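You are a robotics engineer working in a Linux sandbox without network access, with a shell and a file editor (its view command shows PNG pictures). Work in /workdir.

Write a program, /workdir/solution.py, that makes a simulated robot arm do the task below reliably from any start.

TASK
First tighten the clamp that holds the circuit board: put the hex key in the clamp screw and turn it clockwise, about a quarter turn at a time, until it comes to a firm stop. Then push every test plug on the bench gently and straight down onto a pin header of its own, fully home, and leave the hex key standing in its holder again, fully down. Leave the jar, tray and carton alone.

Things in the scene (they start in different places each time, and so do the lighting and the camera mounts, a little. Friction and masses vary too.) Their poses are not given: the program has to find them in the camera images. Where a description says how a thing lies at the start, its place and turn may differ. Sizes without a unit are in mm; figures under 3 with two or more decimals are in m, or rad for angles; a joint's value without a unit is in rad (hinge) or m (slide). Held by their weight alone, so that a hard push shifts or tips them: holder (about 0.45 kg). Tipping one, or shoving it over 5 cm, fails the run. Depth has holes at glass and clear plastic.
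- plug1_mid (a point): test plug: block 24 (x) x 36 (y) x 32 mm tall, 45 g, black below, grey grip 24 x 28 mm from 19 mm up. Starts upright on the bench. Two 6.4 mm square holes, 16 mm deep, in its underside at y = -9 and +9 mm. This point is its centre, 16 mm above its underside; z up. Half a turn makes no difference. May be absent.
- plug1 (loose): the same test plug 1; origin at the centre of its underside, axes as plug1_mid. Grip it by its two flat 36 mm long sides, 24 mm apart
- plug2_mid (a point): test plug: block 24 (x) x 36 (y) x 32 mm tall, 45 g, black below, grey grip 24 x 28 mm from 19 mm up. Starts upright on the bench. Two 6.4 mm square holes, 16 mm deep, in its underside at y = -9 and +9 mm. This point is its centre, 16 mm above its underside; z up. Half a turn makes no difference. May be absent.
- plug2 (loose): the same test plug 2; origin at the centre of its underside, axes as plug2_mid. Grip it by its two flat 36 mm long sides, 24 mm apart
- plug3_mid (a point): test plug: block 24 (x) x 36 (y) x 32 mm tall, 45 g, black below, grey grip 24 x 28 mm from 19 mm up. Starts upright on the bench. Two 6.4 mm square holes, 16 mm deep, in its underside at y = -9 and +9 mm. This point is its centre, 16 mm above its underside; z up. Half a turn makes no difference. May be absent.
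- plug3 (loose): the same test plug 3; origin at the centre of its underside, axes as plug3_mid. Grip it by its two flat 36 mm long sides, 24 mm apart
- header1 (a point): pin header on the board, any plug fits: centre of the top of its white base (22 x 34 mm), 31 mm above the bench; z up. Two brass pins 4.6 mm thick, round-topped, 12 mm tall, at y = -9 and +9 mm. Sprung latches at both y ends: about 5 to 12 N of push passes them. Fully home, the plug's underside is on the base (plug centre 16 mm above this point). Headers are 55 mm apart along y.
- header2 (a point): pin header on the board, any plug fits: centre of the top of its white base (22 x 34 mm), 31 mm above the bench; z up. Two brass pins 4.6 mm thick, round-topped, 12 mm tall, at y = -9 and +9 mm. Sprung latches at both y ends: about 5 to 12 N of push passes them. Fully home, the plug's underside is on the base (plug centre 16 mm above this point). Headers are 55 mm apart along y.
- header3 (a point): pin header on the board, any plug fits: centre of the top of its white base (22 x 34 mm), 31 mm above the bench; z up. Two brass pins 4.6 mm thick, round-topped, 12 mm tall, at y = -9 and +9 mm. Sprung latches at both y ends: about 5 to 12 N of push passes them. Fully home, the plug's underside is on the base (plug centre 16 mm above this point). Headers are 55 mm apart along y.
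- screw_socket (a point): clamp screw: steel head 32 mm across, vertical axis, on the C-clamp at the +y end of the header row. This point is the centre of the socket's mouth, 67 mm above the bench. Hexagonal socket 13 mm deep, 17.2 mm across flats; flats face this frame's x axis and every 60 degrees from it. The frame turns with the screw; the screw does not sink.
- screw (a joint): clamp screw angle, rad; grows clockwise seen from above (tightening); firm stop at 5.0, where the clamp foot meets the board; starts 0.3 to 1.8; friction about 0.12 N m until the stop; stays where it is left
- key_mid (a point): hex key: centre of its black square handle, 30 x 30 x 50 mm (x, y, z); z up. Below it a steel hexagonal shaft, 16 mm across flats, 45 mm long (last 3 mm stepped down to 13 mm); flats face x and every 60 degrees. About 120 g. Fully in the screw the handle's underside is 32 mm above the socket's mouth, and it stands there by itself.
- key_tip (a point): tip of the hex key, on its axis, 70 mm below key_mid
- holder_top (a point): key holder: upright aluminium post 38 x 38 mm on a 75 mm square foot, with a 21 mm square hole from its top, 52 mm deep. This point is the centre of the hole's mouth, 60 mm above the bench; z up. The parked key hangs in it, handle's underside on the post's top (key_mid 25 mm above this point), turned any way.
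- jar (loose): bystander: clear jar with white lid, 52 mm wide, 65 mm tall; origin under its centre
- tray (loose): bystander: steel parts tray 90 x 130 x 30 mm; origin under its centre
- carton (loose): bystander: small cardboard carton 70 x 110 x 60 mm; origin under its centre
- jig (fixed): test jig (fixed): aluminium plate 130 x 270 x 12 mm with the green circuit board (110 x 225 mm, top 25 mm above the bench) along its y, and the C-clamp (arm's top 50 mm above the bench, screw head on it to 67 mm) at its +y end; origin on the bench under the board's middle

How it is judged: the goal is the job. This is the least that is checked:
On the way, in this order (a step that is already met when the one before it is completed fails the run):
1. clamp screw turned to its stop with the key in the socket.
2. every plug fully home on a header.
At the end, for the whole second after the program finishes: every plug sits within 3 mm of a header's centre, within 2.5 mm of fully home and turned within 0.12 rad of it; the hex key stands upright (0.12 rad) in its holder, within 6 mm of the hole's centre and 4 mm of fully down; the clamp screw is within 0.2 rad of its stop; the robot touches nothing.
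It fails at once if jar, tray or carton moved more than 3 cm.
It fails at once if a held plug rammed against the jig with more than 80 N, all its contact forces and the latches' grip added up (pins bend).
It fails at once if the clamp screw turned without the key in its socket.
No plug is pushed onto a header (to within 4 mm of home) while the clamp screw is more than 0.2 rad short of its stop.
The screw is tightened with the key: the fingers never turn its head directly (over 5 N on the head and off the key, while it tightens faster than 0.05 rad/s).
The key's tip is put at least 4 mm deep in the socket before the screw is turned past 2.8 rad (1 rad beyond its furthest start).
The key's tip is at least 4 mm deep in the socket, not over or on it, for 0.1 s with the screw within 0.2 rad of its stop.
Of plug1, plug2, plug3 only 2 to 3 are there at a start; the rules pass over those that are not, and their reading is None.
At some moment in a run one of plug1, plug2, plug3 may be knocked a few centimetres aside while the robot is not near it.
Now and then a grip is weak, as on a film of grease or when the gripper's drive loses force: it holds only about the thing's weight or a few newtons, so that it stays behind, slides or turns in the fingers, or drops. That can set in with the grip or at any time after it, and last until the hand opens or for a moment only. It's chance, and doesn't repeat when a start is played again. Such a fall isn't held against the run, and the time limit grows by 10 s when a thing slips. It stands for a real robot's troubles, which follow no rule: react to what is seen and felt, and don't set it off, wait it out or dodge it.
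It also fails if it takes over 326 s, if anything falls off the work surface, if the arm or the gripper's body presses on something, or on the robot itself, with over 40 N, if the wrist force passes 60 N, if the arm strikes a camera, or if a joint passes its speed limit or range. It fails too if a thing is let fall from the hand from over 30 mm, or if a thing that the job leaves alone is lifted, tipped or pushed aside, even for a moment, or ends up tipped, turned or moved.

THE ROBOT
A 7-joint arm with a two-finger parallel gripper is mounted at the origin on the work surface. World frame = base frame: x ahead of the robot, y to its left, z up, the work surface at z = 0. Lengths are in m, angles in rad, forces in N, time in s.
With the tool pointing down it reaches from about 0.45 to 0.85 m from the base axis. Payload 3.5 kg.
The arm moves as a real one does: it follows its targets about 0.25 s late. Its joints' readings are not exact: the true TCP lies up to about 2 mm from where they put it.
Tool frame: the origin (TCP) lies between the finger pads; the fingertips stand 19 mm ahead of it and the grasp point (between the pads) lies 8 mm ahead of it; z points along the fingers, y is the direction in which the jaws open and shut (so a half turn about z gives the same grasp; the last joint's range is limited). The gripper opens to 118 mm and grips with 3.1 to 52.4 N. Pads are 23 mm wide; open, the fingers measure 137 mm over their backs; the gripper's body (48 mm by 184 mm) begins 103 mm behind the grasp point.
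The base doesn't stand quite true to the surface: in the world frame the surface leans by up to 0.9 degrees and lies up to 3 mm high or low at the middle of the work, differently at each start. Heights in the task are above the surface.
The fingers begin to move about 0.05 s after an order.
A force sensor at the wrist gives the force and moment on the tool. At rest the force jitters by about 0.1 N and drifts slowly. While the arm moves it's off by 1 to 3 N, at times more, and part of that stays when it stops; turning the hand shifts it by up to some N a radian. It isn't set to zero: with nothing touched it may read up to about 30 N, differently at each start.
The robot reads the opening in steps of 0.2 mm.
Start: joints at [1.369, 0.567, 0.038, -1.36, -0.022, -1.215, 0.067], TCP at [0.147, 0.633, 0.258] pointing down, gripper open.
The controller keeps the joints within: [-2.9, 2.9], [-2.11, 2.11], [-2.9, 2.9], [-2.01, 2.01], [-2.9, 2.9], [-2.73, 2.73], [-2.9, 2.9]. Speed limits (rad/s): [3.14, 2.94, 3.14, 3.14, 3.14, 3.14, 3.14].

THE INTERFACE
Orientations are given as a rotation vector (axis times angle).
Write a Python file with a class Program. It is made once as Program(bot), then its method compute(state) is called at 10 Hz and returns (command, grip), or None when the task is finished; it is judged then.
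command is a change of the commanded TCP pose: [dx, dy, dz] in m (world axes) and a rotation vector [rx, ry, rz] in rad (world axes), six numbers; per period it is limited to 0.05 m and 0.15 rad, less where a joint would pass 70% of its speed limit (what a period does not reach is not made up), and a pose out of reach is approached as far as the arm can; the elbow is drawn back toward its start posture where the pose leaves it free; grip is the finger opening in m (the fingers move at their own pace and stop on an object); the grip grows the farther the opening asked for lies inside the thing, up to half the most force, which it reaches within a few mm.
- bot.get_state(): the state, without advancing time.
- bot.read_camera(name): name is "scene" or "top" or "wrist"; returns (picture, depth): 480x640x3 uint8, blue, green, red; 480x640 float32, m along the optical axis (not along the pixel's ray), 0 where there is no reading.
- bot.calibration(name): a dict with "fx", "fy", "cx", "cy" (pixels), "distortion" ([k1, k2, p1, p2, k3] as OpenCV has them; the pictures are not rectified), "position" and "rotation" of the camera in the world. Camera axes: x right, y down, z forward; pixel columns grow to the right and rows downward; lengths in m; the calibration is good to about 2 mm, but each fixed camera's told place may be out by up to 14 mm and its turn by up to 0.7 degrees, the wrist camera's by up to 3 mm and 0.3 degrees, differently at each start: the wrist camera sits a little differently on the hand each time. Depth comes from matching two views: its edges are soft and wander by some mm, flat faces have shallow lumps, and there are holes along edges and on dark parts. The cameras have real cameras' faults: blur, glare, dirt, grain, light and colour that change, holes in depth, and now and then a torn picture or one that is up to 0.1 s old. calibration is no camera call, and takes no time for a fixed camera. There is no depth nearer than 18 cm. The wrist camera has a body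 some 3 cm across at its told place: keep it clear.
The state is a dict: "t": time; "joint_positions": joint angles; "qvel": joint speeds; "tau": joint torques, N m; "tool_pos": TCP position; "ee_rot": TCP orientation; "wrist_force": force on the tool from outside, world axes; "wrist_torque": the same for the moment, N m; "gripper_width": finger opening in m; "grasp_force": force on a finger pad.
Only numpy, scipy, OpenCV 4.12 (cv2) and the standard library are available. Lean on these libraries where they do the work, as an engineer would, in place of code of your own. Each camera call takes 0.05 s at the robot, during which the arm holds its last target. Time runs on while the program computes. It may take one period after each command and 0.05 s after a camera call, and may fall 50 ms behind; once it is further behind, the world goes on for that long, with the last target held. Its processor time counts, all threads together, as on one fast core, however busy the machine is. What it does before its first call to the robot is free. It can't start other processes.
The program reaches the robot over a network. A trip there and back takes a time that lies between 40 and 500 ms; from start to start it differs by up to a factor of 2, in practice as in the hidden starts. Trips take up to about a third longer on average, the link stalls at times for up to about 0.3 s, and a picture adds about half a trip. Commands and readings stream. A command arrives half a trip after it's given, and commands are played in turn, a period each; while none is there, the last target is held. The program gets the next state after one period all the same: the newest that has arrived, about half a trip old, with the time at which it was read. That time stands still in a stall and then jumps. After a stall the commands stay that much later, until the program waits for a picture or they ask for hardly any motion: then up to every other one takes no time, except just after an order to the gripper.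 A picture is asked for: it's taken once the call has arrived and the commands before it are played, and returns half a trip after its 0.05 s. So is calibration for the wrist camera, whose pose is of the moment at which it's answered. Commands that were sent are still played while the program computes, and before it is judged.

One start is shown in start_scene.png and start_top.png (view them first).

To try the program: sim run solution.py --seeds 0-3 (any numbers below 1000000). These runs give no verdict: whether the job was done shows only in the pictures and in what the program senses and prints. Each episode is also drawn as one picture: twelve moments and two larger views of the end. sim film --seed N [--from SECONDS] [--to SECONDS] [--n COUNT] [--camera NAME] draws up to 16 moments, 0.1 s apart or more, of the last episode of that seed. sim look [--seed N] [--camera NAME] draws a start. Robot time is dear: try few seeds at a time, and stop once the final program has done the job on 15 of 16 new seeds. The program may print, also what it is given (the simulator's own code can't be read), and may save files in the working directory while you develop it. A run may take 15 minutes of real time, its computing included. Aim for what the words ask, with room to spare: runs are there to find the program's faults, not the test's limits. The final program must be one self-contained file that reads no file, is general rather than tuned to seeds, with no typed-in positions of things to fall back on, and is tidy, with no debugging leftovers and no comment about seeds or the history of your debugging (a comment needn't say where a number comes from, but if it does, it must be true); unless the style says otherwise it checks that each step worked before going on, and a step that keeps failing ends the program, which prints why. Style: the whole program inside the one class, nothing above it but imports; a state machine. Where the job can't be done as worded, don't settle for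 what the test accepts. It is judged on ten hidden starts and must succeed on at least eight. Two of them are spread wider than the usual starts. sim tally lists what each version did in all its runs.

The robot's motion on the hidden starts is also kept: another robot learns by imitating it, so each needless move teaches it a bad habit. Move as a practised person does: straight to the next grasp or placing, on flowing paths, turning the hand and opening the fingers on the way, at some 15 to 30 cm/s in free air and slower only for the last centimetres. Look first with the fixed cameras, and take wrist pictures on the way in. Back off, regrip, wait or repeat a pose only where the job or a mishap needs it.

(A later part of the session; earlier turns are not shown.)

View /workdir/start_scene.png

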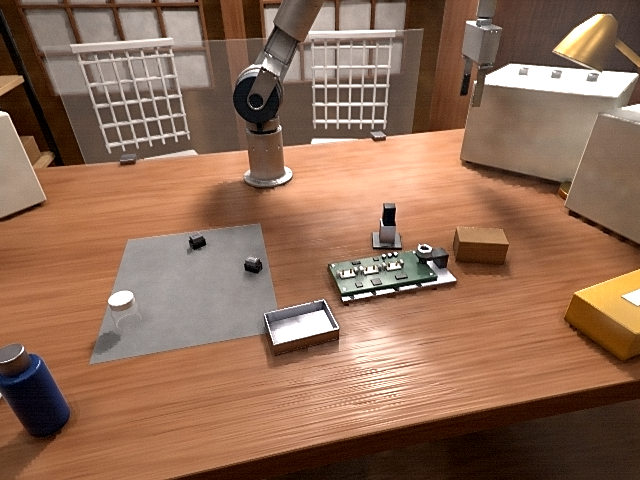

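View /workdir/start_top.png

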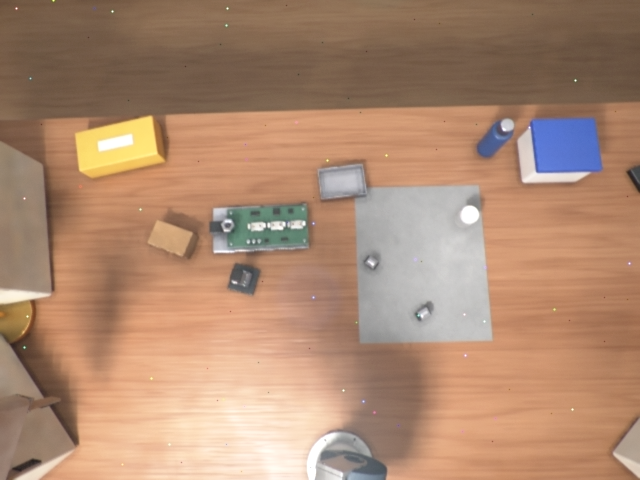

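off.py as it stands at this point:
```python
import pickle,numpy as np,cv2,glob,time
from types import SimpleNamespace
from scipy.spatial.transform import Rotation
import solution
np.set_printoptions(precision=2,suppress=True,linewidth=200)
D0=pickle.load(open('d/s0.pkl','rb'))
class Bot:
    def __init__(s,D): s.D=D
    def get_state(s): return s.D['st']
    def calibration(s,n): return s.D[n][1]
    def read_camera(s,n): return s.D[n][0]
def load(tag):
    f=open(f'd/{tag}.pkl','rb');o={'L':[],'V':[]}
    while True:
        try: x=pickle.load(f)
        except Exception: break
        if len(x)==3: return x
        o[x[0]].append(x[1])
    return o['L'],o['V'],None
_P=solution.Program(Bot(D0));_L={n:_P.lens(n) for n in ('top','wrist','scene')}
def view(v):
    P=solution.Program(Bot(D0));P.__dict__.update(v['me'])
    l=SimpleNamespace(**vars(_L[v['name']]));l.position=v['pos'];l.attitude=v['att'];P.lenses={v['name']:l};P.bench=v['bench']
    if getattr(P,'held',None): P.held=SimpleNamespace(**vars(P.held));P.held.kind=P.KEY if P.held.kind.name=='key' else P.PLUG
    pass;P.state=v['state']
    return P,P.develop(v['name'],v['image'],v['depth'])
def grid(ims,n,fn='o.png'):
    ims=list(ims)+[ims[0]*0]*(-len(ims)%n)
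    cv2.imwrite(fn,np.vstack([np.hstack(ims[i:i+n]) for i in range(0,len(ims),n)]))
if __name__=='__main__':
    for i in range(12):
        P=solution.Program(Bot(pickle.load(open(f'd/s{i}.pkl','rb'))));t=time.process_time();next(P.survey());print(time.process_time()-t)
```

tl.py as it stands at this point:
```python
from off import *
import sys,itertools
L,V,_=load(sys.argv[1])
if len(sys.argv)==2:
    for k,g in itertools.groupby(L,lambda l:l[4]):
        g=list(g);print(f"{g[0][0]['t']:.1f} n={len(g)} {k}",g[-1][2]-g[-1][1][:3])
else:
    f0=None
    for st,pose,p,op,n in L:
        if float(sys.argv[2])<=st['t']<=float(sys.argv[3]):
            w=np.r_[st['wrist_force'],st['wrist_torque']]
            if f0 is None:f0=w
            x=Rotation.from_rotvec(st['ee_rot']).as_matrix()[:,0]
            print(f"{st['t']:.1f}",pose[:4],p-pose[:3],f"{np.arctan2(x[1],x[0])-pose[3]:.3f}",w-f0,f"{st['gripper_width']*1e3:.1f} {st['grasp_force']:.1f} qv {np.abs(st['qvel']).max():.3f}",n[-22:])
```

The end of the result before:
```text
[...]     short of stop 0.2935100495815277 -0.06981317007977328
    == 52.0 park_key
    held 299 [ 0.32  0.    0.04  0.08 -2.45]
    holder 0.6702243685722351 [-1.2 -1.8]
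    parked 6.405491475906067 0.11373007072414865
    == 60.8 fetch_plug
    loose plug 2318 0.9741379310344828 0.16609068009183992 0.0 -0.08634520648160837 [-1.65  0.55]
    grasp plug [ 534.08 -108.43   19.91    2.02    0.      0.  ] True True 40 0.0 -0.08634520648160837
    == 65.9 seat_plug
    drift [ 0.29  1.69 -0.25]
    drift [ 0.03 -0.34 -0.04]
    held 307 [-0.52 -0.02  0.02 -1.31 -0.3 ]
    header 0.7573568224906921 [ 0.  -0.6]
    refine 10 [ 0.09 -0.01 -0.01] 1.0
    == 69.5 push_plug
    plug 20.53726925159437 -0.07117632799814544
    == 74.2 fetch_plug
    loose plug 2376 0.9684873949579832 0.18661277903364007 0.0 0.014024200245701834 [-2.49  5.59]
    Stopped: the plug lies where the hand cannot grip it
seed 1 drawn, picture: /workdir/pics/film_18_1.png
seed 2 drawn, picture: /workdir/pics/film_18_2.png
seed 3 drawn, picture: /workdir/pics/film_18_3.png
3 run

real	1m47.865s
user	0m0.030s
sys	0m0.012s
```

```bash
cd /workdir; cat > pk.py <<'E'
from off import *
import sys,itertools
for tag in sys.argv[1:]:
    L,V,_=load(tag);f0=np.median([l[0]['wrist_force'] for l in L],axis=0);o=[]
    for k,g in itertools.groupby(L,lambda l:l[4].split('/')[0]):
        g=list(g);f=[np.linalg.norm(l[0]['wrist_force']-f0) for l in g];i=np.argmax(f)
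        o.append(f"{k}@{g[0][0]['t']:.0f}:{f[i]:.0f}N"+(f"(t={g[i][0]['t']:.1f})" if f[i]>22 else '')+f" w{g[0][0]['gripper_width']*1e3:.1f}"*(k=='turn_screw'))
    print(tag,' '.join(o))
E
python3 pk.py b_1 b_0 b_2; python3 tl.py b_2 29 41 | cut -c1-140 | awk 'NR%2'; python3 tl.py b_2 9.5 16 | cut -c1-140| awk 'NR%2'
cat > t1.py <<'E'
from off import *
ims=[]
for tag in ('b_1','b_0','b_2'):
  L,V,_=load(tag)
  for x in [x for x in V if 'seat_key' in x['where']][:1]+[x for x in V if 'park_key' in x['where']][:1]+[x for x in V if 'seat_plug' in x['where']][:1]:
    P,v=view(x);o,a=P.held_frame(v);S=6
    im=cv2.resize((255*(np.clip(v.image[240:380,295:400],0,255)/255)**.6).astype(np.uint8),None,fx=S,fy=S,interpolation=2)[:,:480+150]
    for l,w,b,t in P.held.kind.boxes[:1 if P.held.kind.name=='key' else 2]:
        for z in (b,t):
            p=P.project(v,o+a.apply(np.c_[P.box(l,w),[z]*4]));cv2.polylines(im,[((p-[295,240]+.5)*S).astype(np.int32)],True,(0,0,255))
    if P.held.kind.name=='key':
        for f in (0,np.pi/6):
            p=P.project(v,o+a.apply(np.c_[P.rotated(P.hexagon(16),f),[3]*6]));cv2.polylines(im,[((p-[295,240]+.5)*S).astype(np.int32)],True,(0,255,255*(f>0)))
    q=a.inv().apply(v.points[np.isfinite(v.depth)]-o);q=q[(abs(q[:,1])<9)&(q[:,0]>11)&(q[:,0]<25)]
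    b=P.held.kind.boxes[0][2]
    print(tag,x['where'],P.held.offset,[ (z,round(np.median(q[abs(q[:,2]-b-z)<1.5,0]),1)) for z in range(-6,36,3) if (abs(q[:,2]-b-z)<1.5).sum()>5])
    ims.append(im)
grid(ims[:6],3)
E
python3 t1.py
```

View /workdir/o.png

```text
b_1 fetch_key@1:3N seat_key@5:33N(t=20.7) turn_screw@28:42N(t=30.1) w29.8 regrip_key@30:30N(t=30.4) turn_screw@33:12N w30.2 regrip_key@36:11N turn_screw@38:11N w31.2 regrip_key@44:9N fetch_key@49:2N turn_screw@53:12N w29.8 park_key@56:9N fetch_key@64:2N fetch_plug@66:3N seat_plug@71:8N push_plug@76:25N(t=79.9) fetch_plug@80:3N
b_0 fetch_key@1:9N seat_key@7:39N(t=19.8)
b_2 fetch_key@1:2N seat_key@7:24N(t=15.9) turn_screw@30:53N(t=32.5) w29.8 regrip_key@33:42N(t=32.9) turn_screw@35:13N w31.2 regrip_key@38:12N fetch_key@43:3N turn_screw@47:16N w30.2 park_key@52:15N fetch_plug@61:3N seat_plug@66:10N push_plug@69:22N fetch_plug@74:2N
29.1 [630.47 137.37 128.72   0.74] [0.21 0.3  2.  ] 0.000 [0. 0. 0. 0. 0. 0.] 29.8 26.2 qv 0.008 seat_key/press
29.3 [630.47 137.37 127.63   0.74] [0.19 0.26 2.  ] -0.000 [-0.    0.15  0.07  0.03 -0.05  0.01] 29.8 26.2 qv 0.007 seat_key/press
29.5 [630.47 137.37 127.08   0.74] [0.2  0.25 2.  ] -0.000 [-0.02  0.47  0.06  0.05 -0.06  0.01] 29.8 26.2 qv 0.006 seat_key/press
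29.7 [630.47 137.37 126.26   0.74] [0.19 0.27 2.  ] -0.000 [ 0.44  0.62  0.08  0.08 -0.09 -0.01] 29.8 26.2 qv 0.010 seat_key/press
29.9 [630.47 137.37 125.51   0.74] [0.19 0.29 2.  ] -0.000 [ 0.37  0.54  0.35  0.1  -0.1   0.01] 29.8 26.2 qv 0.006 seat_key/press
30.1 [630.47 137.37 125.13   0.74] [0.24 0.27 2.  ] -0.000 [-0.61  0.66  4.3   0.16  0.12  0.01] 29.8 26.2 qv 0.001 seat_key/press
30.3 [630.47 137.37 124.58   0.62] [0.3  0.27 2.44] 0.120 [-2.46  0.63 10.61  0.21  0.61  0.02] 29.8 26.2 qv 0.002 turn_screw
30.5 [630.47 137.37 124.58   0.4 ] [0.38 0.32 2.36] 0.338 [-3.42  0.49 14.68  0.24  0.91  0.02] 29.8 26.2 qv 0.058 turn_screw
30.7 [630.47 137.37 124.58   0.18] [0.52 0.19 2.09] 0.511 [-2.49  3.27 35.34  1.08  0.57  0.08] 29.8 26.2 qv 0.459 turn_screw
30.9 [630.47 137.37 124.58  -0.04] [0.46 0.21 2.02] 0.565 [-6.71  4.96 41.43  1.57  1.78  0.16] 29.8 26.3 qv 0.820 turn_screw
31.1 [630.47 137.37 124.58  -0.26] [0.63 0.14 2.09] 0.579 [-7.01  4.83 43.33  1.56  1.99  0.18] 29.8 26.3 qv 0.925 turn_screw
31.3 [630.47 137.37 124.58  -0.48] [ 0.73 -0.01  2.11] 0.582 [-8.59  6.01 43.2   1.59  1.93  0.2 ] 29.8 26.2 qv 0.954 turn_screw
31.5 [630.47 137.37 124.58  -0.7 ] [ 0.85 -0.29  2.1 ] 0.582 [-7.88  5.59 42.7   1.6   1.82  0.2 ] 29.8 26.2 qv 0.968 turn_screw
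31.7 [630.47 137.37 124.58  -0.92] [ 0.99 -0.6   2.1 ] 0.591 [-7.13  5.84 44.11  1.48  1.67  0.21] 29.8 26.2 qv 0.979 turn_screw
31.9 [630.47 137.37 124.58  -0.96] [ 1.14 -0.96  2.07] 0.421 [-6.64  5.1  40.98  1.37  1.53  0.21] 29.8 26.2 qv 0.986 turn_screw
32.1 [630.47 137.37 124.58  -0.96] [ 1.27 -1.6   1.99] 0.185 [-6.39  3.73 42.23  1.18  1.38  0.21] 29.8 26.2 qv 0.895 turn_screw
32.3 [630.47 137.37 124.58  -0.96] [ 1.34 -2.04  1.9 ] 0.054 [-5.87  3.83 41.68  1.05  1.37  0.19] 29.8 26.2 qv 0.393 turn_screw
32.5 [630.47 137.37 124.58  -0.87] [ 1.51 -1.98  1.65] -0.074 [-7.1   1.4  53.55  0.5   1.38  0.18] 29.8 26.2 qv 0.139 turn_screw/glide
32.7 [630.47 137.37 124.58  -0.83] [ 2.02 -1.97  1.54] -0.126 [-9.89 -1.07 47.14 -0.25  2.4   0.14] 29.8 26.2 qv 0.108 turn_screw/glide
32.9 [630.47 137.37 124.58  -0.83] [ 1.97 -1.87  1.56] -0.095 [-5.6  -0.61 42.04 -0.23  1.18  0.04] 29.8 26.2 qv 0.194 regrip_key/hold
33.1 [630.47 137.37 124.58  -0.83] [ 2.16 -1.87  1.56] -0.031 [-4.83 -0.96 40.7  -0.29  1.05  0.01] 29.8 26.2 qv 0.129 regrip_key/hold
33.3 [630.47 137.37 124.89  -0.71] [-0.32 -1.34 -1.69] -0.130 [-2.41 -2.41  1.36 -0.49  0.53  0.04] 37.8 0.0 qv 0.113 regrip_key/glide
33.5 [630.47 137.37 125.52  -0.47] [-1.3  -0.84 -4.68] -0.360 [-2.25 -2.29  0.66 -0.49  0.49  0.04] 53.6 0.0 qv 0.082 regrip_key/glide
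33.7 [630.47 137.37 126.14  -0.23] [-0.43 -0.23 -2.86] -0.551 [-1.55 -1.11  0.57 -0.5   0.51  0.04] 54.0 0.0 qv 0.407 regrip_key/glide
33.9 [630.47 137.37 126.76   0.01] [-0.45 -0.11 -2.77] -0.629 [-2.45 -0.69  0.42 -0.48  0.51  0.02] 54.0 0.0 qv 0.828 regrip_key/glide
34.1 [630.47 137.37 127.38   0.25] [-0.45 -0.14 -2.79] -0.648 [-1.28 -2.54  0.51 -0.5   0.5   0.03] 54.0 0.0 qv 0.965 regrip_key/glide
34.3 [630.47 137.37 128.     0.49] [-0.43 -0.18 -2.7 ] -0.632 [-1.89 -1.67 -0.18 -0.49  0.5   0.03] 54.0 0.0 qv 1.009 regrip_key/glide
34.5 [630.47 137.37 128.53   0.7 ] [-0.42 -0.13 -2.61] -0.596 [-2.6  -1.2   0.55 -0.49  0.5   0.02] 54.0 0.0 qv 1.028 regrip_key/glide
34.7 [630.47 137.37 128.66   0.74] [-0.28 -0.07 -2.04] -0.403 [-1.89 -1.25  0.25 -0.5   0.51  0.01] 54.0 0.0 qv 1.042 regrip_key/glide
34.9 [630.47 137.37 128.66   0.74] [ 0.11  0.13 -1.37] -0.179 [-1.84 -1.51  0.68 -0.48  0.51  0.01] 54.0 0.0 qv 0.834 regrip_key/hold
35.1 [630.47 137.37 128.66   0.74] [ 0.42  0.19 -0.89] -0.050 [-2.48 -1.36  0.2  -0.48  0.51  0.01] 54.0 0.0 qv 0.346 regrip_key/close
35.3 [630.47 137.37 128.66   0.74] [ 0.42  0.12 -0.85] -0.008 [-2.12 -1.05  0.03 -0.45  0.5   0.  ] 54.0 0.0 qv 0.117 regrip_key/close
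35.5 [630.47 137.37 130.77   0.7 ] [-0.9  -1.68 -3.  ] 0.038 [-1.97 -1.91  0.28 -0.54  0.5   0.01] 31.2 24.8 qv 0.085 turn_screw
35.7 [630.47 137.37 130.77   0.51] [-0.85 -1.01 -1.89] 0.230 [-1.77 -3.83 -0.76 -1.04  0.67  0.  ] 31.2 24.8 qv 0.072 turn_screw
35.9 [630.47 137.37 130.77   0.29] [-0.07 -0.81  0.22] 0.434 [-3.5  -5.24 -1.12 -1.5   0.93  0.01] 31.0 24.8 qv 0.212 turn_screw
36.1 [630.47 137.37 130.77   0.07] [-0.06 -0.81  0.76] 0.542 [-3.83 -4.97 -0.59 -1.61  1.    0.02] 31.0 24.9 qv 0.665 turn_screw
36.3 [630.47 137.37 130.77  -0.15] [-0.42 -0.91  0.85] 0.572 [-4.37 -4.77  0.36 -1.62  1.21  0.14] 31.0 25.1 qv 0.862 turn_screw
36.5 [630.47 137.37 130.77  -0.37] [-0.71 -0.79  0.86] 0.597 [-6.   -6.68  0.92 -1.55  1.38  0.15] 31.0 25.1 qv 0.916 turn_screw
36.7 [630.47 137.37 130.77  -0.59] [-0.98 -0.52  0.93] 0.580 [-6.67 -4.59  1.99 -1.44  1.61  0.15] 31.0 25.1 qv 0.940 turn_screw
36.9 [630.47 137.37 130.77  -0.81] [-1.19 -0.2   0.95] 0.581 [-7.52 -5.13  3.18 -1.3   1.81  0.16] 31.0 25.1 qv 0.952 turn_screw
37.1 [630.47 137.37 130.77  -0.96] [-1.37  0.19  0.96] 0.512 [-6.55 -4.6   2.77 -1.1   1.94  0.17] 31.0 25.1 qv 0.963 turn_screw
37.3 [630.47 137.37 130.77  -0.96] [-1.46  0.67  0.96] 0.301 [-6.53 -3.63  3.26 -0.9   2.01  0.18] 31.0 25.1 qv 0.972 turn_screw
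37.5 [630.47 137.37 130.77  -0.96] [-1.36  1.06  0.99] 0.102 [-6.54 -3.5   4.67 -0.67  2.07  0.16] 31.0 25.1 qv 0.613 turn_screw
37.7 [630.47 137.37 130.77  -0.92] [-1.37  1.33  1.  ] -0.015 [-7.22 -2.47  3.89 -0.56  2.    0.16] 31.0 25.1 qv 0.201 turn_screw/glide
37.9 [630.47 137.37 130.77  -0.83] [-1.34  2.22  0.53] -0.122 [-9.43 -3.5   9.22 -0.84  2.42  0.12] 31.0 25.1 qv 0.081 turn_screw/glide
38.1 [630.47 137.37 130.77  -0.83] [-0.81  2.84 -0.19] -0.115 [-12.89  -4.5    6.19  -1.22   3.63   0.11] 30.8 25.4 qv 0.127 regrip_key/hold
38.3 [630.47 137.37 130.77  -0.83] [-1.24  2.8  -0.3 ] -0.055 [-7.2  -4.47  0.63 -1.12  1.84  0.04] 30.8 25.2 qv 0.220 regrip_key/hold
38.5 [630.47 137.37 130.72  -0.79] [-1.22  2.66 -0.32] -0.056 [-6.93 -4.32  0.12 -1.14  1.9   0.03] 30.8 25.2 qv 0.078 regrip_key/glide
38.7 [630.47 137.37 130.45  -0.59] [1.23 3.23 0.43] -0.243 [-2.12 -2.29  0.58 -0.5   0.52  0.04] 51.9 0.0 qv 0.082 regrip_key/glide
38.9 [630.47 137.37 130.12  -0.35] [0.48 1.06 0.79] -0.463 [-2.89 -2.29  0.69 -0.5   0.51  0.04] 54.0 0.0 qv 0.217 regrip_key/glide
39.1 [630.47 137.37 129.8   -0.11] [0.3  0.36 0.81] -0.588 [-1.82 -1.73  1.31 -0.5   0.5   0.03] 54.0 0.0 qv 0.714 regrip_key/glide
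39.3 [630.47 137.37 129.48   0.13] [0.3  0.32 0.91] -0.632 [-1.22 -1.72  0.42 -0.49  0.5   0.03] 54.0 0.0 qv 0.938 regrip_key/glide
39.5 [630.47 137.37 129.15   0.37] [0.29 0.23 0.92] -0.631 [-2.15 -1.21  0.16 -0.49  0.51  0.01] 54.0 0.0 qv 1.007 regrip_key/glide
39.7 [630.47 137.37 128.83   0.61] [0.3  0.19 0.91] -0.632 [-2.3  -1.46  0.81 -0.5   0.51  0.02] 54.0 0.0 qv 1.031 regrip_key/glide
39.9 [630.47 137.37 128.66   0.74] [0.33 0.18 0.81] -0.520 [-2.98 -2.22 -0.92 -0.49  0.51  0.01] 54.0 0.0 qv 1.045 regrip_key/glide
40.1 [630.47 137.37 128.66   0.74] [0.35 0.2  0.53] -0.285 [-1.95 -1.72 -0.13 -0.49  0.51  0.02] 54.0 0.0 qv 1.004 regrip_key/hold
40.3 [630.47 137.37 128.66   0.74] [0.39 0.26 0.36] -0.100 [-2.17 -0.96  0.79 -0.49  0.51  0.01] 54.0 0.0 qv 0.594 regrip_key/hold
40.5 [630.47 137.37 128.66   0.74] [0.41 0.18 0.33] -0.023 [-1.78 -1.57  0.45 -0.49  0.51 -0.  ] 54.0 0.0 qv 0.204 regrip_key/close
40.7 [630.47 137.37 128.66   0.74] [ 0.07 -1.37  0.28] -0.003 [-2.32 -1.89  0.83 -0.49  0.51  0.  ] 46.2 0.0 qv 0.100 regrip_key/close
40.9 [630.47 137.37 128.66   0.74] [-1.91 -1.38  0.23] -0.000 [-1.53 -1.64 -0.29 -0.54  0.33  0.  ] 33.3 24.6 qv 0.079 regrip_key/close
9.7 [604.87 112.17 158.72   1.03] [ 0.62 -0.33  0.09] 0.001 [0. 0. 0. 0. 0. 0.] 29.8 26.2 qv 0.041 seat_key/look/hold
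10.2 [604.87 112.17 158.72   1.03] [0.3  0.02 0.05] -0.000 [ 0.07  0.18 -0.29  0.01 -0.   -0.01] 29.8 26.2 qv 0.015 seat_key/look/hold
10.4 [611.84 118.94 153.67   0.95] [-7.06 -6.57  5.02] 0.077 [-0.68  0.3  -0.37  0.    0.02  0.  ] 29.8 26.2 qv 0.013 seat_key/glide
10.6 [624.18 131.44 143.77   0.81] [-19.52 -19.04  14.84] 0.214 [-1.18  0.08 -0.62 -0.01  0.08 -0.01] 29.8 26.2 qv 0.019 seat_key/glide
10.8 [628.2  135.65 136.77   0.77] [-19.21 -19.91  19.84] 0.218 [ 0.26  0.91 -0.63 -0.02  0.03  0.02] 29.8 26.2 qv 0.379 seat_key/glide
11.1 [628.2  135.65 135.59   0.77] [ -9.98 -10.53  13.37] 0.116 [-0.43  0.63  0.17  0.01 -0.01  0.  ] 29.8 26.2 qv 0.522 seat_key/line_up
11.2 [628.2  135.65 135.59   0.77] [-3.46 -2.76  4.71] 0.037 [-0.43  1.18 -0.46  0.02 -0.01 -0.  ] 29.8 26.2 qv 0.253 seat_key/line_up
11.4 [628.2  135.65 135.59   0.77] [-0.39 -1.37  3.76] 0.009 [-4.77 -0.25 21.81 -0.31  1.25  0.  ] 29.8 26.2 qv 0.067 seat_key/line_up
11.7 [628.2  135.65 135.59   0.77] [ 0.28 -0.8   3.44] 0.002 [-4.93 -0.04 24.28 -0.16  1.39 -0.01] 29.8 26.2 qv 0.017 seat_key/line_up
11.8 [628.2  135.65 135.59   0.77] [ 0.3  -0.79  3.41] 0.000 [-5.03  0.26 23.99 -0.14  1.36  0.01] 29.8 26.2 qv 0.006 seat_key/line_up
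12.1 [628.2  135.65 135.59   0.77] [ 0.27 -0.77  3.41] -0.001 [-4.97  0.08 23.98 -0.15  1.36  0.01] 29.8 26.2 qv 0.004 seat_key/line_up
12.2 [628.2  135.65 135.59   0.77] [ 0.3  -0.79  3.39] -0.002 [-4.89  0.12 24.11 -0.15  1.35  0.  ] 29.8 26.2 qv 0.003 seat_key/line_up
12.4 [628.2  135.65 135.59   0.77] [ 0.28 -0.78  3.39] -0.002 [-4.85  0.   24.07 -0.14  1.36  0.  ] 29.8 26.2 qv 0.003 seat_key/line_up
12.7 [628.2  135.65 135.59   0.77] [ 0.27 -0.78  3.37] -0.003 [-4.84  0.09 23.96 -0.15  1.34  0.  ] 29.8 26.2 qv 0.003 seat_key/line_up
12.8 [628.2  135.65 135.59   0.77] [ 0.29 -0.82  3.42] -0.003 [-4.83  0.01 23.9  -0.15  1.34  0.01] 29.8 26.2 qv 0.002 seat_key/line_up
13.1 [628.2  135.65 135.59   0.77] [ 0.26 -0.76  3.36] -0.004 [-4.78  0.12 23.94 -0.15  1.33 -0.01] 29.8 26.2 qv 0.002 seat_key/press
13.2 [628.2  135.65 135.59   0.77] [ 0.28 -0.81  3.38] -0.004 [-4.76  0.07 23.96 -0.17  1.33 -0.  ] 29.8 26.2 qv 0.002 seat_key/press
13.4 [628.2  135.65 135.59   0.77] [ 0.27 -0.81  3.37] -0.005 [-4.82  0.12 23.86 -0.16  1.32 -0.  ] 29.8 26.2 qv 0.002 seat_key/press
13.6 [628.2  135.65 135.59   0.77] [ 0.33 -0.6   3.38] -0.004 [-3.59 -1.15 23.69 -0.53  1.05 -0.01] 29.8 26.2 qv 0.010 seat_key/press
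13.8 [628.2  135.65 135.59   0.77] [ 0.36 -0.47  3.36] -0.004 [-3.28 -1.82 23.7  -0.74  0.94 -0.01] 29.8 26.2 qv 0.001 seat_key/press
14.0 [628.2  135.65 135.59   0.77] [ 0.4  -0.37  3.36] -0.003 [-3.46 -1.78 23.46 -0.74  0.95 -0.  ] 29.8 26.2 qv 0.004 seat_key/press
14.2 [628.2  135.65 135.59   0.77] [ 0.4  -0.28  3.36] -0.003 [-2.96 -2.23 23.47 -0.88  0.82  0.01] 29.8 26.2 qv 0.001 seat_key/press
14.4 [628.2  135.65 135.45   0.77] [ 0.47 -0.2   3.5 ] -0.003 [-3.09 -2.28 23.4  -0.85  0.85 -0.01] 29.8 26.2 qv 0.003 seat_key/press
14.7 [628.2  135.65 135.13   0.77] [ 0.49 -0.06  3.8 ] -0.003 [-2.65 -2.8  23.23 -0.99  0.72 -0.  ] 29.8 26.2 qv 0.001 seat_key/press
14.8 [628.2  135.65 134.81   0.77] [ 0.5  -0.04  4.1 ] -0.002 [-3.21 -2.69 23.38 -0.95  0.82 -0.  ] 29.8 26.2 qv 0.004 seat_key/press
15.1 [628.2  135.65 134.5    0.77] [0.51 0.06 4.4 ] -0.002 [-2.77 -2.65 22.75 -0.89  0.67 -0.  ] 29.8 26.2 qv 0.004 seat_key/press
15.2 [628.2  135.65 134.19   0.77] [ 0.6  -0.01  4.7 ] -0.003 [-3.09 -2.04 24.29 -0.8   0.81  0.  ] 29.8 26.2 qv 0.002 seat_key/press
15.4 [628.2  135.65 133.86   0.77] [0.58 0.03 5.  ] -0.003 [-3.16 -2.2  24.47 -0.82  0.84 -0.01] 29.8 26.2 qv 0.001 seat_key/press
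15.7 [628.2  135.65 133.72   0.77] [ 0.62 -0.03  5.11] -0.003 [-2.49 -2.13 24.3  -0.82  0.74 -0.  ] 29.8 26.2 qv 0.003 seat_key/line_up
15.8 [628.2  135.65 133.72   0.77] [0.63 0.03 5.11] -0.003 [-2.59 -2.38 24.64 -0.87  0.75  0.  ] 29.8 26.2 qv 0.002 seat_key/line_up
b_1 seat_key/look [ 0.64 -0.   84.49] [(-6, np.float64(13.6)), (0, np.float64(15.1)), (3, np.float64(15.5)), (6, np.float64(16.1)), (9, np.float64(16.3)), (12, np.float64(16.4)), (15, np.float64(16.3)), (18, np.float64(16.3)), (21, np.float64(16.3)), (24, np.float64(16.3)), (27, np.float64(16.3)), (30, np.float64(16.0))]
b_1 park_key/look [-0.08 -0.   84.85] [(0, np.float64(14.0)), (3, np.float64(14.3)), (6, np.float64(15.0)), (9, np.float64(15.2)), (12, np.float64(15.2)), (15, np.float64(15.3)), (18, np.float64(15.2)), (21, np.float64(15.3)), (24, np.float64(15.3)), (27, np.float64(15.3)), (30, np.float64(15.2)), (33, np.float64(15.1))]
b_1 seat_plug/look [ 0.54 -0.   28.2 ] [(-6, np.float64(15.9)), (-3, np.float64(16.7)), (0, np.float64(17.4)), (3, np.float64(17.7)), (6, np.float64(17.9)), (9, np.float64(17.8)), (12, np.float64(17.7)), (15, np.float64(17.8)), (18, np.float64(16.7)), (21, np.float64(15.2))]
b_0 seat_key/look [-1.16 -0.   83.06] [(-6, np.float64(13.5)), (-3, np.float64(13.9)), (0, np.float64(14.5)), (3, np.float64(15.6)), (6, np.float64(15.7)), (9, np.float64(16.0)), (12, np.float64(16.1)), (15, np.float64(16.0)), (18, np.float64(16.0)), (21, np.float64(15.8)), (24, np.float64(15.8)), (27, np.float64(15.7)), (30, np.float64(15.8))]
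b_2 seat_key/look [ 0.24  0.   83.01] [(0, np.float64(15.1)), (3, np.float64(15.6)), (6, np.float64(15.9)), (9, np.float64(16.4)), (12, np.float64(16.7)), (15, np.float64(16.6)), (18, np.float64(16.5)), (21, np.float64(16.3)), (24, np.float64(16.6)), (27, np.float64(16.5)), (30, np.float64(16.3))]
b_2 park_key/look [-1.52 -0.   82.98] [(-6, np.float64(12.9)), (-3, np.float64(13.6)), (0, np.float64(14.2)), (3, np.float64(14.9)), (6, np.float64(15.2)), (9, np.float64(15.4)), (12, np.float64(15.4)), (15, np.float64(15.5)), (18, np.float64(15.5)), (21, np.float64(15.4)), (24, np.float64(15.3)), (27, np.float64(15.2)), (30, np.float64(15.1))]
b_2 seat_plug/look [-0.73 -0.   29.96] [(-6, np.float64(15.5)), (-3, np.float64(16.0)), (0, np.float64(16.9)), (3, np.float64(17.2)), (6, np.float64(17.4)), (9, np.float64(17.4)), (12, np.float64(17.4)), (15, np.float64(17.5)), (18, np.float64(16.2)), (21, np.float64(14.4))]
```

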